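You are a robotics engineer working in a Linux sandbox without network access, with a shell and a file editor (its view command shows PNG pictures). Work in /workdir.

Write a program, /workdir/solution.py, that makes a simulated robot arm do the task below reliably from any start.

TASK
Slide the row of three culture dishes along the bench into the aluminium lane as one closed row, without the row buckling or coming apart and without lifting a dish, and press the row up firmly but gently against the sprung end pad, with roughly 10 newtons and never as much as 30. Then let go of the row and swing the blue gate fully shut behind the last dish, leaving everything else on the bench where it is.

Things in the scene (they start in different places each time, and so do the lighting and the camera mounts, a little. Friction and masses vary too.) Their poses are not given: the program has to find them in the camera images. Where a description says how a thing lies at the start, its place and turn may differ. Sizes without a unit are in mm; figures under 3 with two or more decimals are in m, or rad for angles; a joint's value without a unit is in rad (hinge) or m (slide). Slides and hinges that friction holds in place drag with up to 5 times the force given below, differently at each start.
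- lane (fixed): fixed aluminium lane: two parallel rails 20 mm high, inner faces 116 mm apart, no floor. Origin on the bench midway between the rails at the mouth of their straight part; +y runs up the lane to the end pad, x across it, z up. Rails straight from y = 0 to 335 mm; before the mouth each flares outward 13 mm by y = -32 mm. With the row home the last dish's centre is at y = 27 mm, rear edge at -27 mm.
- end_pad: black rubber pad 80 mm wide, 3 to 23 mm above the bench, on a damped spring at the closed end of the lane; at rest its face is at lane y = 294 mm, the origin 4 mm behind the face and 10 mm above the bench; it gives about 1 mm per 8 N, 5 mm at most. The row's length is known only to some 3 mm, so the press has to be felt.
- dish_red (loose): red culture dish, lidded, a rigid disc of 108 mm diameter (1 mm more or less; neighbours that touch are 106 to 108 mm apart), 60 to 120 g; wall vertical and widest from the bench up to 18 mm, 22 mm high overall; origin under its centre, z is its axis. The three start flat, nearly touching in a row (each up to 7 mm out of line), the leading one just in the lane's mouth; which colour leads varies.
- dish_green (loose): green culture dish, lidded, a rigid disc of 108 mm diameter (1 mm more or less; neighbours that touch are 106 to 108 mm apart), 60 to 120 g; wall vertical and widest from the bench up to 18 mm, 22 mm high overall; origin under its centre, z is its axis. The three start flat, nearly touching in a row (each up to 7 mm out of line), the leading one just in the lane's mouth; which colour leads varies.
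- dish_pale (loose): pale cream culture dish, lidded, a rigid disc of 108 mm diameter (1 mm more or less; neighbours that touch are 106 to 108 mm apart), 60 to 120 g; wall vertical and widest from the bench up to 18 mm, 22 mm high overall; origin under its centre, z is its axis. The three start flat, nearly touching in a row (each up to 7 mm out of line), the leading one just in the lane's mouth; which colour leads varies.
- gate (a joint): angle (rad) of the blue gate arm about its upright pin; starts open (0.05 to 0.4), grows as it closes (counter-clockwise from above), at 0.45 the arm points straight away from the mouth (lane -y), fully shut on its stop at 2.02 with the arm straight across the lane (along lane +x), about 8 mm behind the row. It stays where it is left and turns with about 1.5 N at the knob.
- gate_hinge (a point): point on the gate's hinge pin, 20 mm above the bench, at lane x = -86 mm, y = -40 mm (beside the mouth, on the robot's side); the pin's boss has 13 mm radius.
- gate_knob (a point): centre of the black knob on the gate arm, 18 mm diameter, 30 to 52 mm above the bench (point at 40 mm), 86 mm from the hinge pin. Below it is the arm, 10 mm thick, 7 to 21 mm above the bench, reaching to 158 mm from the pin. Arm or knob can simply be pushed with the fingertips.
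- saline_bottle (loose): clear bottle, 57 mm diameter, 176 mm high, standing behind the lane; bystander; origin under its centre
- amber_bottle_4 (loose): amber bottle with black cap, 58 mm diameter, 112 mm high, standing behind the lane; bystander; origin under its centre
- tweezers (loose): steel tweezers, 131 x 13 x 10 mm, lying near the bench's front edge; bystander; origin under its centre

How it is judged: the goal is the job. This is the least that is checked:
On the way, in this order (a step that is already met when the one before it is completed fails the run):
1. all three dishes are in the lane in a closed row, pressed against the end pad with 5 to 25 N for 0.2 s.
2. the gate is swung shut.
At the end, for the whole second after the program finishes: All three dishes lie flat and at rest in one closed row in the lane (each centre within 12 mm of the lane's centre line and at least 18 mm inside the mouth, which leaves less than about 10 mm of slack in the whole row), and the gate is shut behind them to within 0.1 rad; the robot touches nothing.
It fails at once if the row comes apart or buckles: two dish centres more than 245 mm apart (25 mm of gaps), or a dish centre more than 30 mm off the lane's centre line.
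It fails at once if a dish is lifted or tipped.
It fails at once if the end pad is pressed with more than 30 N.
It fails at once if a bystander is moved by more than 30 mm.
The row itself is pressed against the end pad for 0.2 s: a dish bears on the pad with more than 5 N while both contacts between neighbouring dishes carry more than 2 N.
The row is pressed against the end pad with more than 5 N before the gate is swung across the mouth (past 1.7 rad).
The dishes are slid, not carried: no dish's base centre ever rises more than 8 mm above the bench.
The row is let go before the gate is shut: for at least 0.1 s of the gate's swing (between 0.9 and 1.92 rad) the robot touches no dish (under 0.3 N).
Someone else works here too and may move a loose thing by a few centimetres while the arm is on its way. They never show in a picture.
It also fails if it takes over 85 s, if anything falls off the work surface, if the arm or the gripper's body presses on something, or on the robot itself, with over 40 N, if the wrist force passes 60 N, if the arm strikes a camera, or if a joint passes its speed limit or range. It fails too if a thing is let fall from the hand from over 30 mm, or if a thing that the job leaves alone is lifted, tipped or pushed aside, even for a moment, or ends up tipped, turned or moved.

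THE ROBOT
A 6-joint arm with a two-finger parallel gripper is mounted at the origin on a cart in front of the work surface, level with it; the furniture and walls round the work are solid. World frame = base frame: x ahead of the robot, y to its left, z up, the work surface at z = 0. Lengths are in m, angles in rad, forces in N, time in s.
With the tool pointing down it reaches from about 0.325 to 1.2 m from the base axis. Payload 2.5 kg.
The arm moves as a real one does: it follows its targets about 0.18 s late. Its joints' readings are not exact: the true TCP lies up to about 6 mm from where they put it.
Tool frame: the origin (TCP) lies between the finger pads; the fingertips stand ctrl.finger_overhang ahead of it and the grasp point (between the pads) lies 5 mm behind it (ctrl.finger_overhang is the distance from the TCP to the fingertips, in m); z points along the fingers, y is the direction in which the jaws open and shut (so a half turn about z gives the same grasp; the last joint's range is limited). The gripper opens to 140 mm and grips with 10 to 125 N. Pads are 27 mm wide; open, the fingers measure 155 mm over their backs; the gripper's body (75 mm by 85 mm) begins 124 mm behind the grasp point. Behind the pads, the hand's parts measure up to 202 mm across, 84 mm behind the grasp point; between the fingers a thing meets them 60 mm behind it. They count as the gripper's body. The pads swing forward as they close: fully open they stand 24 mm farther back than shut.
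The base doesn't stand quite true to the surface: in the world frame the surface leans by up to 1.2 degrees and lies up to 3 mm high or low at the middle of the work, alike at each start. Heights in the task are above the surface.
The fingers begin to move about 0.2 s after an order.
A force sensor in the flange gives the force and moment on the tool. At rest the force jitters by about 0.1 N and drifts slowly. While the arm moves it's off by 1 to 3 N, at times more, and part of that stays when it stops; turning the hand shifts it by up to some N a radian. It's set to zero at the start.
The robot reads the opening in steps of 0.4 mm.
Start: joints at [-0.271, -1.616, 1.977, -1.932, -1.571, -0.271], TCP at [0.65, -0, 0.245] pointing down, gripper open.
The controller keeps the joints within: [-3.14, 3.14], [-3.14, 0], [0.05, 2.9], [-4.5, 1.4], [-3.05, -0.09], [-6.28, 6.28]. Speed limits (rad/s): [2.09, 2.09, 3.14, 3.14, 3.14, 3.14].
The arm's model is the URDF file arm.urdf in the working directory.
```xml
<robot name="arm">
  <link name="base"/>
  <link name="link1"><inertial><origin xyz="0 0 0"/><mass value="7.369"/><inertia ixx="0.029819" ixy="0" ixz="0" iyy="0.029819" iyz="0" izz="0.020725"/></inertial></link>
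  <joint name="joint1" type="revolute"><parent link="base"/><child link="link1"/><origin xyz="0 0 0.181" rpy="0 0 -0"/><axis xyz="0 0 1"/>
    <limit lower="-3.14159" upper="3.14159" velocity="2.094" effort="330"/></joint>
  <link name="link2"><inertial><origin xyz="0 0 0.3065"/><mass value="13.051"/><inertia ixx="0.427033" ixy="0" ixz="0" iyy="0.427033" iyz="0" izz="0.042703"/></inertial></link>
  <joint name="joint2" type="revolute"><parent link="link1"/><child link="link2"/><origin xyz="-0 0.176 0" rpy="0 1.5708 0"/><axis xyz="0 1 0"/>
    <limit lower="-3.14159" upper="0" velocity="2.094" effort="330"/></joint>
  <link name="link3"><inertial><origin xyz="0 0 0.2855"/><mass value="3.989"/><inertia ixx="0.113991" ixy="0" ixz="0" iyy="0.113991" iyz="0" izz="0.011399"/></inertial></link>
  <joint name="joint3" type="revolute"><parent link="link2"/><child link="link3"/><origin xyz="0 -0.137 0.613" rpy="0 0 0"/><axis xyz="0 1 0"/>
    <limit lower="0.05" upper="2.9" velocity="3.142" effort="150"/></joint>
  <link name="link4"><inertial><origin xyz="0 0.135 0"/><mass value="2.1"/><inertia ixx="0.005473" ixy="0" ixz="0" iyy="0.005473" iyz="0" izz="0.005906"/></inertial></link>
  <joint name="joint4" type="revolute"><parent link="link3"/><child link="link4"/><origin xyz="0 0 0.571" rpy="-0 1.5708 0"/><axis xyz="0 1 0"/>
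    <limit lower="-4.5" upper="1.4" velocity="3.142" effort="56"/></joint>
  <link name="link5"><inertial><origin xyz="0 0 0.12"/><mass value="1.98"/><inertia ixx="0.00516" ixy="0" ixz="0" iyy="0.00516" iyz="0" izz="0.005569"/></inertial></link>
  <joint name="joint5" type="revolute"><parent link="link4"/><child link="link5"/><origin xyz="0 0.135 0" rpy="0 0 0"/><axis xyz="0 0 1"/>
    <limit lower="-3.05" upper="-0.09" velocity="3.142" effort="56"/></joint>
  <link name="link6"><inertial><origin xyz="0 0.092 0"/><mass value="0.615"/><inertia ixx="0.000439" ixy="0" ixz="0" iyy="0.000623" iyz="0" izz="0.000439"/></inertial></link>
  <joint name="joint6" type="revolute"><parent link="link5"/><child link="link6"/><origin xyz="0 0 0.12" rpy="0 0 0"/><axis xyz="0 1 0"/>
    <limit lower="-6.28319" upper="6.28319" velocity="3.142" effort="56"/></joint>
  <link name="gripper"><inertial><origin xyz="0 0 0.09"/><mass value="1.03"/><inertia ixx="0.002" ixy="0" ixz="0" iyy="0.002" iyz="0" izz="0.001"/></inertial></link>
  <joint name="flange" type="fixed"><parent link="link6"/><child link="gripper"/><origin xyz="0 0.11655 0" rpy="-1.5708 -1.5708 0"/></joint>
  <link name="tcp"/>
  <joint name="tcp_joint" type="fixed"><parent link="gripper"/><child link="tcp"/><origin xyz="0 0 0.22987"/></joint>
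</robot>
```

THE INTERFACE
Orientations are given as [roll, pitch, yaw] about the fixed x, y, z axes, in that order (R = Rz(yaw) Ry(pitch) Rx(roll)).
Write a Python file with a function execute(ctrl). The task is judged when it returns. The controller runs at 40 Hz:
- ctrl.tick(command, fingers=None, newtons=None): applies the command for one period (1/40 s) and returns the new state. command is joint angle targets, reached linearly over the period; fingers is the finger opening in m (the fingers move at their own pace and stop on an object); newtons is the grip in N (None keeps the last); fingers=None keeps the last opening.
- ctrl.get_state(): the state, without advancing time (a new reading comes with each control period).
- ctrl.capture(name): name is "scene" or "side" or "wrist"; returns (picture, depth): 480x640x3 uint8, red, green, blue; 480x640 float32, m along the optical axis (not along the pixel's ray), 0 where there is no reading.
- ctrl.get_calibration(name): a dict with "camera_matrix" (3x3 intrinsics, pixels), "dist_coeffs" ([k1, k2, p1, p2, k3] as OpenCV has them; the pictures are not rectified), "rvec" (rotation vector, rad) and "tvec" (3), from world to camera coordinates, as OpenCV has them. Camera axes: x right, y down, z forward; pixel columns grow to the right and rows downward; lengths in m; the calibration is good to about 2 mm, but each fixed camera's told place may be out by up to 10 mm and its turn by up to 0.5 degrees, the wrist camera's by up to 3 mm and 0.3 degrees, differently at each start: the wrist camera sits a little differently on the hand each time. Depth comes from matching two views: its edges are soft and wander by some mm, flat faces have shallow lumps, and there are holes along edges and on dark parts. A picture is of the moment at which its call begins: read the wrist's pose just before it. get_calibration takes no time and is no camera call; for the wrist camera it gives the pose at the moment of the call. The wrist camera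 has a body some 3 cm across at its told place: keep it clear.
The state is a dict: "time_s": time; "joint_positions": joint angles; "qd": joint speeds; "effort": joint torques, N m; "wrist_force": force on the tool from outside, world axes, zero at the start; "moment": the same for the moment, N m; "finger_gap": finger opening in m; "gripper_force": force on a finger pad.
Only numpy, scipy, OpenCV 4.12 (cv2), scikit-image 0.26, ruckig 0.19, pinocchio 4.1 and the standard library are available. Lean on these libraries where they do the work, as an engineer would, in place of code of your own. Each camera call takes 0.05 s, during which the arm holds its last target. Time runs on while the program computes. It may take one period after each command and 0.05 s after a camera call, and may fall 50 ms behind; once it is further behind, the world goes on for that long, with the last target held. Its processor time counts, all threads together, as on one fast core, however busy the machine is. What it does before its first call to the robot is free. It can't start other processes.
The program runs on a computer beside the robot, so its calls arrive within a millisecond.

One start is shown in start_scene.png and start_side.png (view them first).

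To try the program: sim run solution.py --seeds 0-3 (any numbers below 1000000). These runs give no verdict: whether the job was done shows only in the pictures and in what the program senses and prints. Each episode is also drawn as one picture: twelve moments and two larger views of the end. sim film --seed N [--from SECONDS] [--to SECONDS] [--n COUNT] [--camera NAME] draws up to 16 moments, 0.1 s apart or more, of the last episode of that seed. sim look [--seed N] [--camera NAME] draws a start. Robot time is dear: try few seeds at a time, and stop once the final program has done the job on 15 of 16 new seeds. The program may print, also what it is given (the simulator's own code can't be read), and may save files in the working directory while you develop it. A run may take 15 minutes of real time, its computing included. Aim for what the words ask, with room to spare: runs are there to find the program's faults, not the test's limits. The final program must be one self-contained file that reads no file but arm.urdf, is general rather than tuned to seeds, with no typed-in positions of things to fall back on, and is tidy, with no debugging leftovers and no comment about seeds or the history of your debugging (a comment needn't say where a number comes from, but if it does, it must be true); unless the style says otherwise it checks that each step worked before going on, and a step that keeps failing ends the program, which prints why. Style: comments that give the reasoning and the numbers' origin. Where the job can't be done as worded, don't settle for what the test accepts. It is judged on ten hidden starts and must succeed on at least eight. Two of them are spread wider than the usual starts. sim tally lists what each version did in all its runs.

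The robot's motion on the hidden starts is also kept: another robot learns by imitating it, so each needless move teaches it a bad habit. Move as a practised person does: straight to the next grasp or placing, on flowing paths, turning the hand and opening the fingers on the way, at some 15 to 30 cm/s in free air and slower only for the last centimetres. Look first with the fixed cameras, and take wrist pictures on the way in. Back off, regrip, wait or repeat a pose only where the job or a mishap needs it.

View /workdir/start_scene.png

View /workdir/start_side.png

```bash
cd /workdir; ls -la; sim --help; nproc; python -V
```

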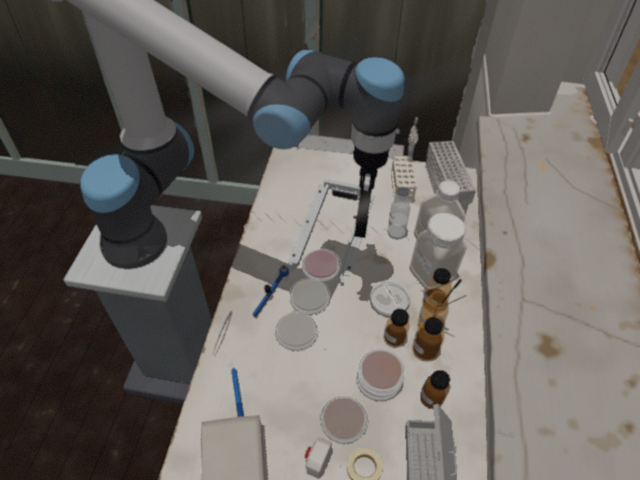

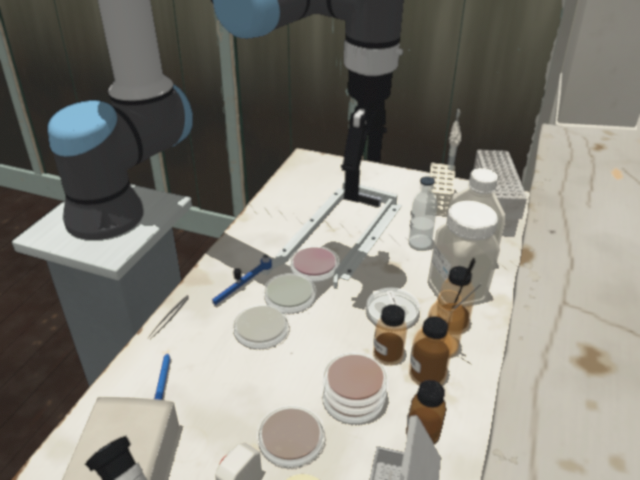

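```text
total 752
drwxr-xr-x  3 agent agent   4096 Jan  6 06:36 .
drwxr-xr-x 23 root  root    4096 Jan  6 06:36 ..
-rw-r--r--  1 agent agent   2862 Jan  1  1970 arm.urdf
drwxr-xr-x  2 agent agent   4096 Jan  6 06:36 pics
-rw-r--r--  1 agent agent 432702 Jan  1  1970 start_scene.png
-rw-r--r--  1 agent agent 318025 Jan  1  1970 start_side.png
usage: sim [-h] {run,look,film,tally} ...

positional arguments:
  {run,look,film,tally}

options:
  -h, --help            show this help message and exit
4
Python 3.13.15
```

```bash
cd /workdir; sim run --help; sim look --help; sim film --help; mkdir -p data; cat > probe.py <<'E'
import numpy as np, pickle, os, glob
def execute(ctrl):
    d={}
    d['state']=ctrl.get_state()
    for n in ('scene','side','wrist'):
        d[n]=(ctrl.capture(n),ctrl.get_calibration(n))
    print(d['state'], ctrl.finger_overhang, [d[n][1] for n in ('scene','side','wrist')])
    k=len(glob.glob('data/p*.pkl'))
    pickle.dump(d,open(f'data/p{k}_{os.getpid()}.pkl','wb'))
E
sim run probe.py --seeds 0-0; ls data pics
```

```text
usage: sim run [-h] [--seeds SEEDS] [--film] program

positional arguments:
  program

options:
  -h, --help     show this help message and exit
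  --seeds SEEDS
  --film
usage: sim look [-h] [--seed SEED] [--camera CAMERA]

options:
  -h, --help       show this help message and exit
  --seed SEED
  --camera CAMERA
usage: sim film [-h] [--seed SEED] [--from START] [--to STOP] [--n N]
                [--camera CAMERA]

options:
  -h, --help       show this help message and exit
  --seed SEED
  --from START
  --to STOP
  --n N
  --camera CAMERA
seed 0: ran (1.45 s)
  peaks (forces smoothed over 0.04 s; joint_speed as a share of its limit): {'wrist_N': 0.03, 'joint_speed': 0.0}
  printed:
    {'time_s': 0.0, 'joint_positions': array([-0.27100435, -1.61630212,  1.97740821, -1.93189848, -1.57079945,
           -0.27101137]), 'qd': array([ 0.00115369, -0.00075353, -0.00228527, -0.00056306, -0.00120907,
           -0.00015934]), 'effort': array([ 9.79469663e-01, -4.15843711e+01, -4.43029002e+01, -4.23144820e+00,
            2.65585532e-02,  1.11269233e-02]), 'wrist_force': array([0., 0., 0.]), 'moment': array([-3.20908995e-05, -4.51529208e-04,  2.73134714e-04]), 'gripper_force': 0.0, 'finger_gap': 0.140096} 0.014 [{'camera_matrix': array([[518.46842262,   0.        , 322.62483433],
           [  0.        , 518.46842262, 241.6172449 ],
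           [  0.        ,   0.        ,   1.        ]]), 'dist_coeffs': array([-0.07915973,  0.        ,  0.        ,  0.        ,  0.        ]), 'rvec': array([ 2.4314718 ,  0.20325245, -0.09232979]), 'tvec': array([-0.52105369,  0.00832211,  1.49080647])}, {'camera_matrix': array([[594.66971194,   0.        , 324.78173279],
           [  0.        , 594.66971194, 234.67948439],
           [  0.        ,   0.        ,   1.        ]]), 'dist_coeffs': array([-0.07144347,  0.        ,  0.        ,  0.        ,  0.        ]), 'rvec': array([ 2.1783492 ,  0.38429772, -0.21485378]), 'tvec': array([-0.5091783 , -0.03243857,  1.46278951])}, {'camera_matrix': array([[383.10474261,   0.        , 316.09976303],
           [  0.        , 383.10474261, 243.06080093],
           [  0.        ,   0.        ,   1.        ]]), 'dist_coeffs': array([-0.00518899,  0.        ,  0.        ,  0.        ,  0.        ]), 'rvec': array([-2.11540082,  2.11519581,  0.21367349]), 'tvec': array([-0.02005891,  0.61000593,  0.58926294])}]
1 run
data:
p0_919.pkl

pics:
```

```bash
cd /workdir; mv data/p0*.pkl data/s0.pkl; for s in 1 2 3 4 5 6 7; do sim run probe.py --seeds $s-$s >/dev/null; mv data/p*.pkl data/s$s.pkl; done; ls data pics; cat > view.py <<'E'
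import pickle,numpy as np,cv2,sys
def ortho(img,cal,z=0.02,x0=.35,x1=1.05,y0=-.6,y1=.45,res=.001):
    xs=np.arange(x0,x1,res);ys=np.arange(y1,y0,-res)
    X,Y=np.meshgrid(xs,ys);P=np.stack([X,Y,np.full_like(X,z)],-1).reshape(-1,3)
    uv,_=cv2.projectPoints(P,cal['rvec'],cal['tvec'],cal['camera_matrix'],cal['dist_coeffs'])
    uv=uv.reshape(*X.shape,2).astype(np.float32)
    return cv2.remap(img,uv[...,0],uv[...,1],cv2.INTER_LINEAR)
if __name__=='__main__':
    ims=[]
    for s in range(8):
        d=pickle.load(open(f'data/s{s}.pkl','rb'))
        ims.append(ortho(d['scene'][0][0],d['scene'][1],res=.0015))
    cv2.imwrite('o.png',np.vstack([np.hstack(ims[:4]),np.hstack(ims[4:])])[...,::-1])
    d=pickle.load(open(f'data/s0.pkl','rb'))
    rows=[]
    for n in ('scene','side','wrist'):
        (im,dp),c=d[n]
        R=cv2.Rodrigues(c['rvec'])[0];print(n,-R.T@c['tvec'],R[2],R[0])
        uv=np.stack(np.meshgrid(np.arange(640),np.arange(480)),-1).reshape(-1,1,2).astype(float)
        xy=cv2.undistortPoints(uv,c['camera_matrix'],c['dist_coeffs']).reshape(480,640,2)
        P=(np.dstack([xy*dp[...,None],dp])-c['tvec'])@R
        h=cv2.applyColorMap(np.clip((P[...,2]+.02)/.08*255,0,255).astype(np.uint8),cv2.COLORMAP_TURBO);h[dp==0]=0
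        rows.append(np.hstack([im[...,::-1],h]))
    cv2.imwrite('d.png',np.vstack(rows))
E
python view.py
```

View /workdir/o.png

View /workdir/d.png

```text
data:
s0.pkl
s1.pkl
s2.pkl
s3.pkl
s4.pkl
s5.pkl
s6.pkl
s7.pkl

pics:
scene [ 0.69136438 -0.85279384  1.13526565] [-0.12007775  0.63588347 -0.76238674] [ 0.98524685  0.17065699 -0.01283899]
side [ 0.90721315 -0.94108036  0.83150467] [-0.28972013  0.75249842 -0.591446  ] [ 0.93694997  0.34915262 -0.01473756]
wrist [ 0.71560572 -0.01990664  0.45525003] [-2.00149698e-01 -1.76564943e-04 -9.79765312e-01] [ 1.12806954e-04 -9.99999981e-01  1.57166885e-04]
```

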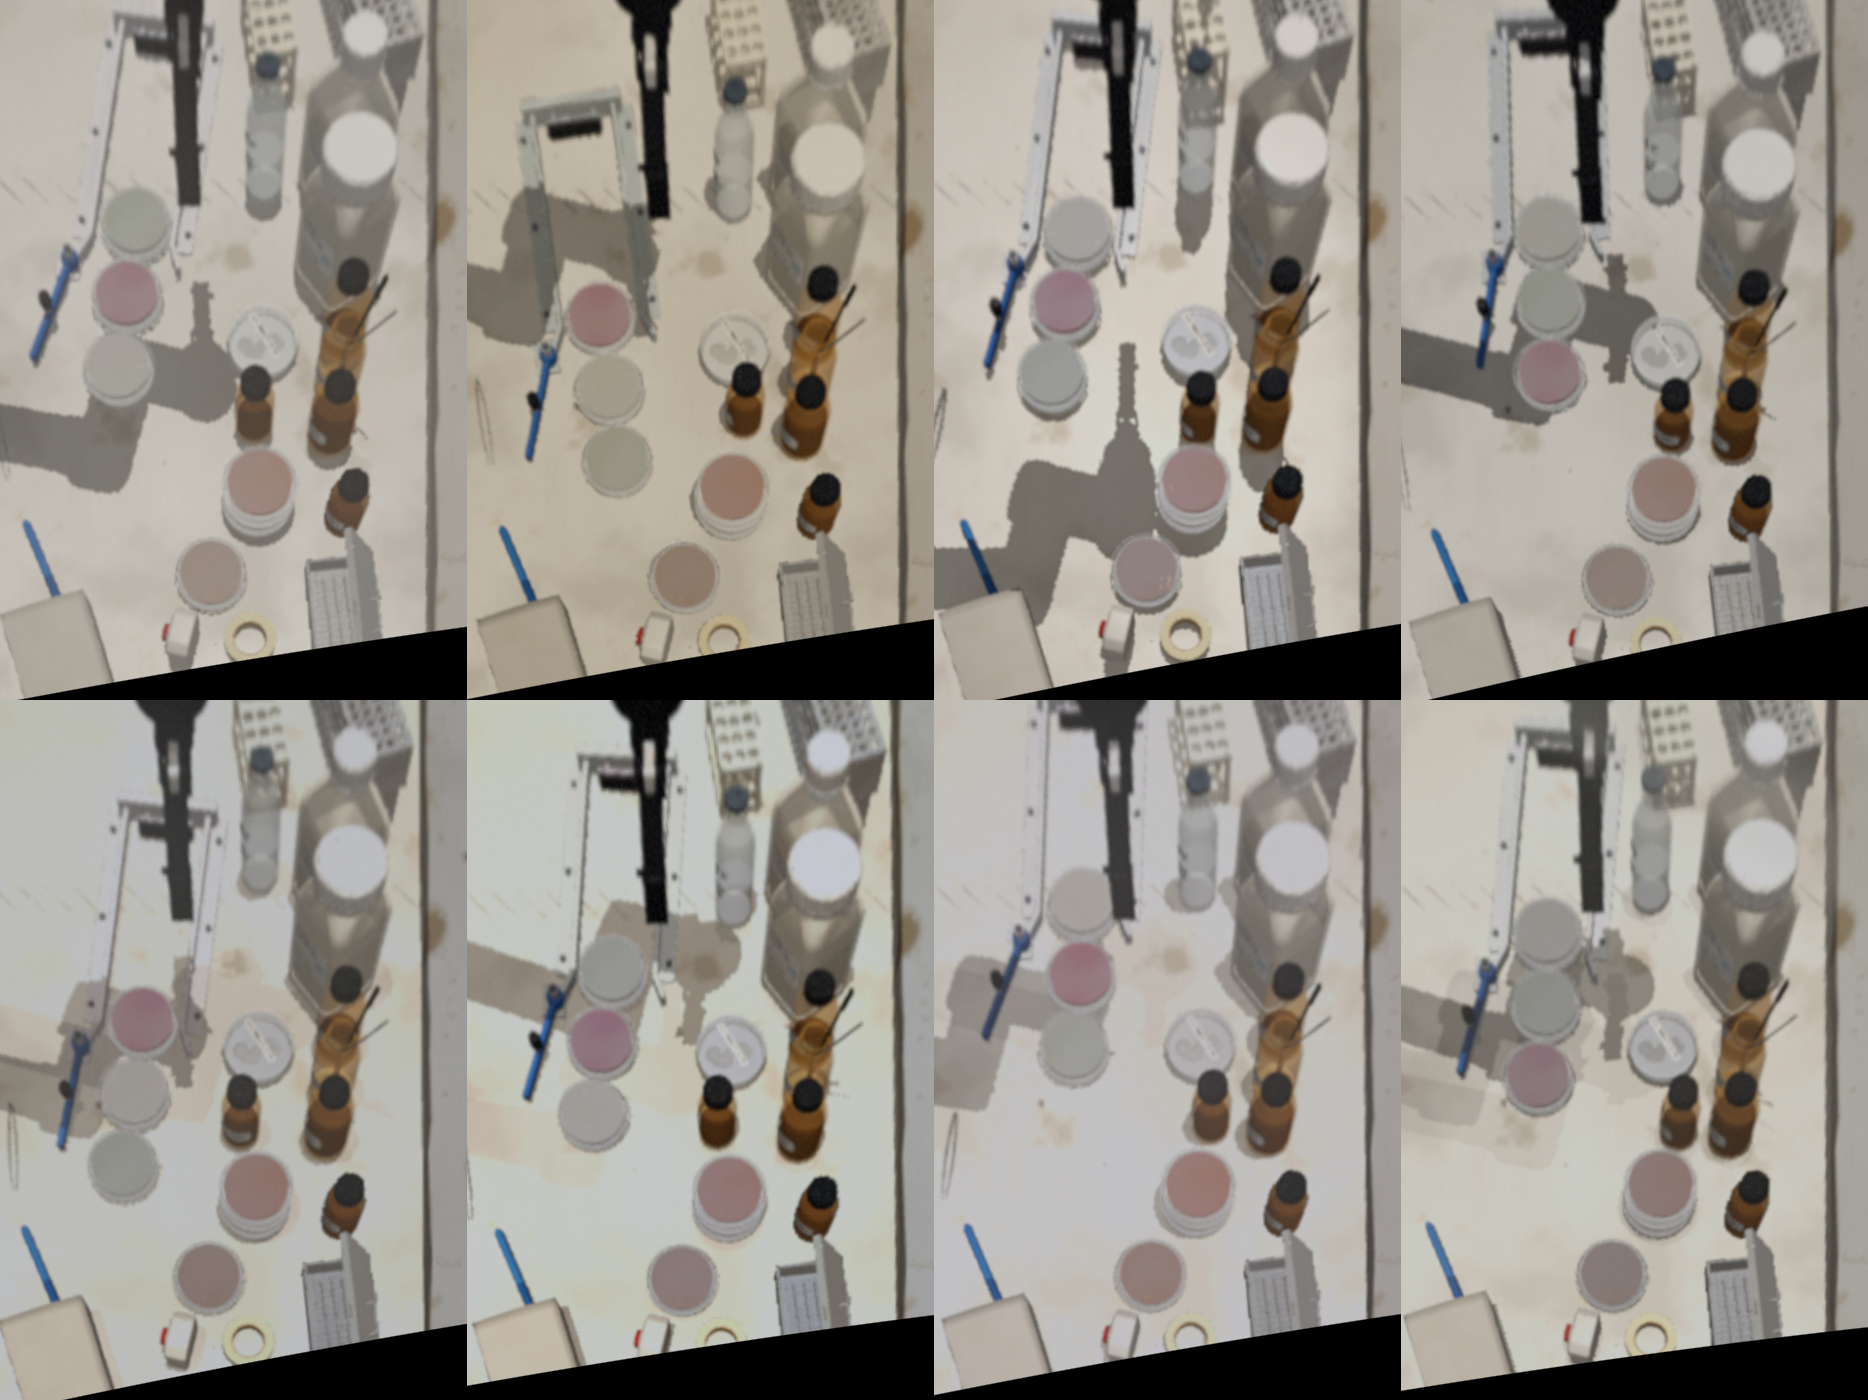

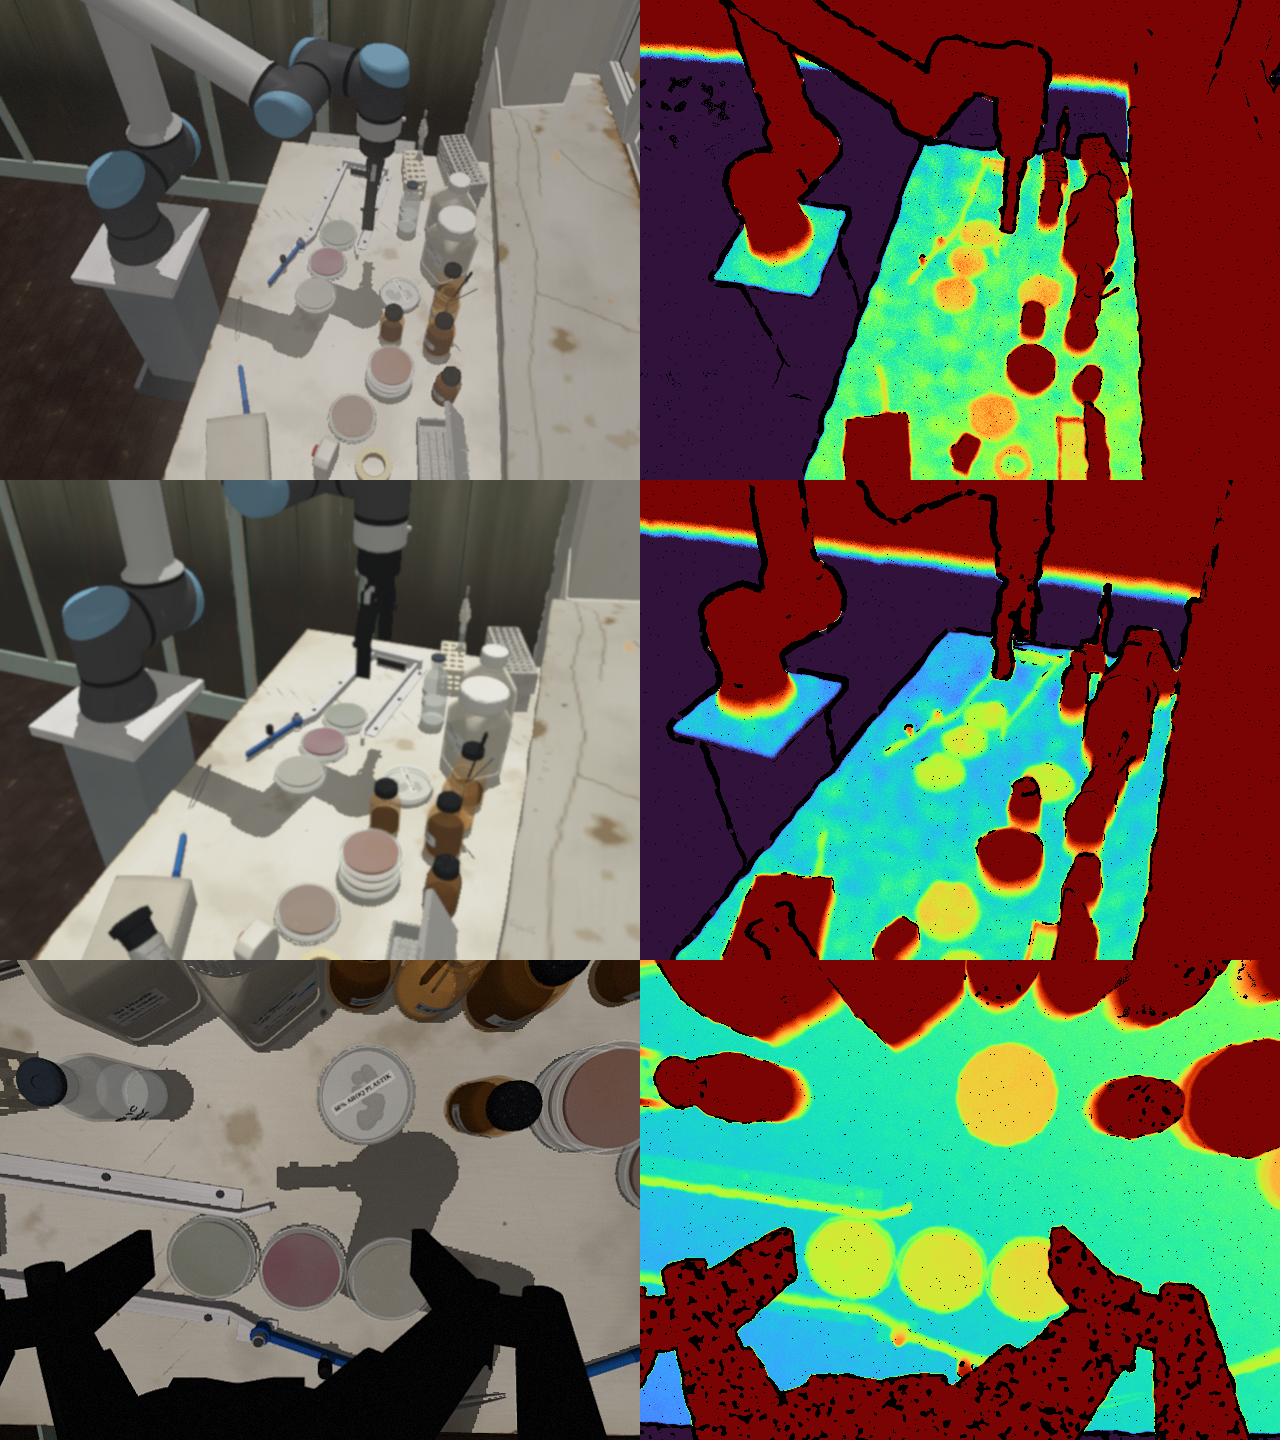

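```bash
cd /workdir; cat > v2.py <<'E'
import pickle,numpy as np,cv2,pinocchio as pin
m=pin.buildModelFromUrdf('arm.urdf');dd=m.createData();f=m.getFrameId('tcp')
def cloud(dp,c):
    R=cv2.Rodrigues(c['rvec'])[0]
    uv=np.stack(np.meshgrid(np.arange(640),np.arange(480)),-1).reshape(-1,1,2).astype(float)
    xy=cv2.undistortPoints(uv,c['camera_matrix'],c['dist_coeffs']).reshape(480,640,2)
    return (np.dstack([xy*dp[...,None],dp])-c['tvec'])@R
out={n:[] for n in ('scene','side','wrist')}
for s in range(8):
    d=pickle.load(open(f'data/s{s}.pkl','rb'))
    pin.framesForwardKinematics(m,dd,d['state']['joint_positions']);T=dd.oMf[f]
    c=d['wrist'][1];R=cv2.Rodrigues(c['rvec'])[0]
    print(s,T.translation.round(4),(T.rotation.T@(-R.T@c['tvec']-T.translation)).round(4),cv2.Rodrigues(R@T.rotation)[0].ravel().round(4), np.diag(c['camera_matrix']).round(1))
    if s==0:print(T.rotation.round(3))
    for n in out:
        (im,dp),c=d[n];P=cloud(dp,c)[dp>0]
        Q=P[(P[:,0]>.35)&(P[:,0]<.9)&(abs(P[:,1])<.5)&(abs(P[:,2])<.05)]
        A=np.c_[Q[:,0]-.6,Q[:,1],np.ones(len(Q))];w=np.array([0,0,np.median(Q[:,2])])
        for t in (.012,.008,.005,.004,.003):
            k=abs(A@w-Q[:,2])<t;w=np.linalg.lstsq(A[k],Q[k,2],rcond=None)[0]
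        print('    ',n,w.round(4),np.std((A@w-Q[:,2])[k]).round(4))
        h=P[:,2]-np.c_[P[:,0]-.6,P[:,1],np.ones(len(P))]@w
        r=.002;i=((.4-P[:,1])/r).astype(int);j=((P[:,0]-.3)/r).astype(int);k=(i>=0)&(i<450)&(j>=0)&(j<240)&(h<.06)&(h>-.02)
        S=np.zeros((450,240));N=S.copy();np.add.at(S,(i[k],j[k]),h[k]);np.add.at(N,(i[k],j[k]),1)
        if n!='wrist':S=cv2.GaussianBlur(S,(0,0),.8);N=cv2.GaussianBlur(N,(0,0),.8)
        H=cv2.applyColorMap(np.clip((S/(N+1e-9)+.005)/.04*255,0,255).astype(np.uint8),cv2.COLORMAP_TURBO);H[N<.03]=0
        out[n].append(H)
cv2.imwrite('o.png',np.vstack([np.hstack(v) for v in out.values()]))
E
python v2.py
```

View /workdir/o.png

```text
0 [ 0.65   -0.      0.2452] [ 0.0656  0.0199 -0.21  ] [ 0.1583  0.1581 -1.5649] [383.1 383.1   1. ]
[[ 1.  0. -0.]
 [ 0. -1. -0.]
 [-0.  0. -1.]]
     scene [ 0.0081 -0.0066  0.0116] 0.0016
     side [ 0.0038 -0.0089  0.0028] 0.0016
     wrist [ 0.0183 -0.0156  0.0059] 0.001
1 [ 0.65   -0.      0.2452] [ 0.0656  0.0199 -0.21  ] [ 0.1583  0.1581 -1.5649] [383.1 383.1   1. ]
     scene [ 0.015  -0.009   0.0008] 0.0016
     side [ 0.0077 -0.0153 -0.0011] 0.0016
     wrist [ 0.0178 -0.0187  0.0055] 0.001
2 [ 0.65   -0.      0.2452] [ 0.0656  0.0199 -0.21  ] [ 0.1583  0.1581 -1.5649] [383.1 383.1   1. ]
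     scene [ 0.0141 -0.0057  0.0049] 0.0016
     side [ 0.0198 -0.0088  0.0007] 0.0016
     wrist [ 0.0195 -0.0219  0.0049] 0.001
3 [ 0.65   -0.      0.2452] [ 0.0656  0.0199 -0.21  ] [ 0.1583  0.1581 -1.5649] [383.1 383.1   1. ]
     scene [ 0.0168 -0.0172 -0.0051] 0.0016
     side [ 0.0153 -0.0217 -0.0102] 0.0016
     wrist [ 0.018  -0.0176  0.0077] 0.001
4 [ 0.65   -0.      0.2452] [ 0.0656  0.0199 -0.21  ] [ 0.1583  0.1581 -1.5649] [383.1 383.1   1. ]
     scene [ 0.0097 -0.0133  0.0091] 0.0016
     side [ 0.0088 -0.0096  0.0031] 0.0016
     wrist [ 0.0178 -0.019   0.0018] 0.001
5 [ 0.65   -0.      0.2452] [ 0.0656  0.0199 -0.21  ] [ 0.1583  0.1581 -1.5649] [383.1 383.1   1. ]
     scene [ 0.01   -0.0172 -0.0025] 0.0016
     side [ 0.0115 -0.009   0.0084] 0.0016
     wrist [ 0.0194 -0.02    0.004 ] 0.001
6 [ 0.65   -0.      0.2452] [ 0.0656  0.0199 -0.21  ] [ 0.1583  0.1581 -1.5649] [383.1 383.1   1. ]
     scene [ 0.0133 -0.0122  0.0051] 0.0016
     side [ 0.0166 -0.0134  0.0023] 0.0016
     wrist [ 0.0176 -0.0182  0.0078] 0.001
7 [ 0.65   -0.      0.2452] [ 0.0656  0.0199 -0.21  ] [ 0.1583  0.1581 -1.5649] [383.1 383.1   1. ]
     scene [ 0.0094 -0.0101  0.0023] 0.0016
     side [ 0.0149 -0.0124  0.0017] 0.0016
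     wrist [ 0.0164 -0.0209  0.0041] 0.001
```

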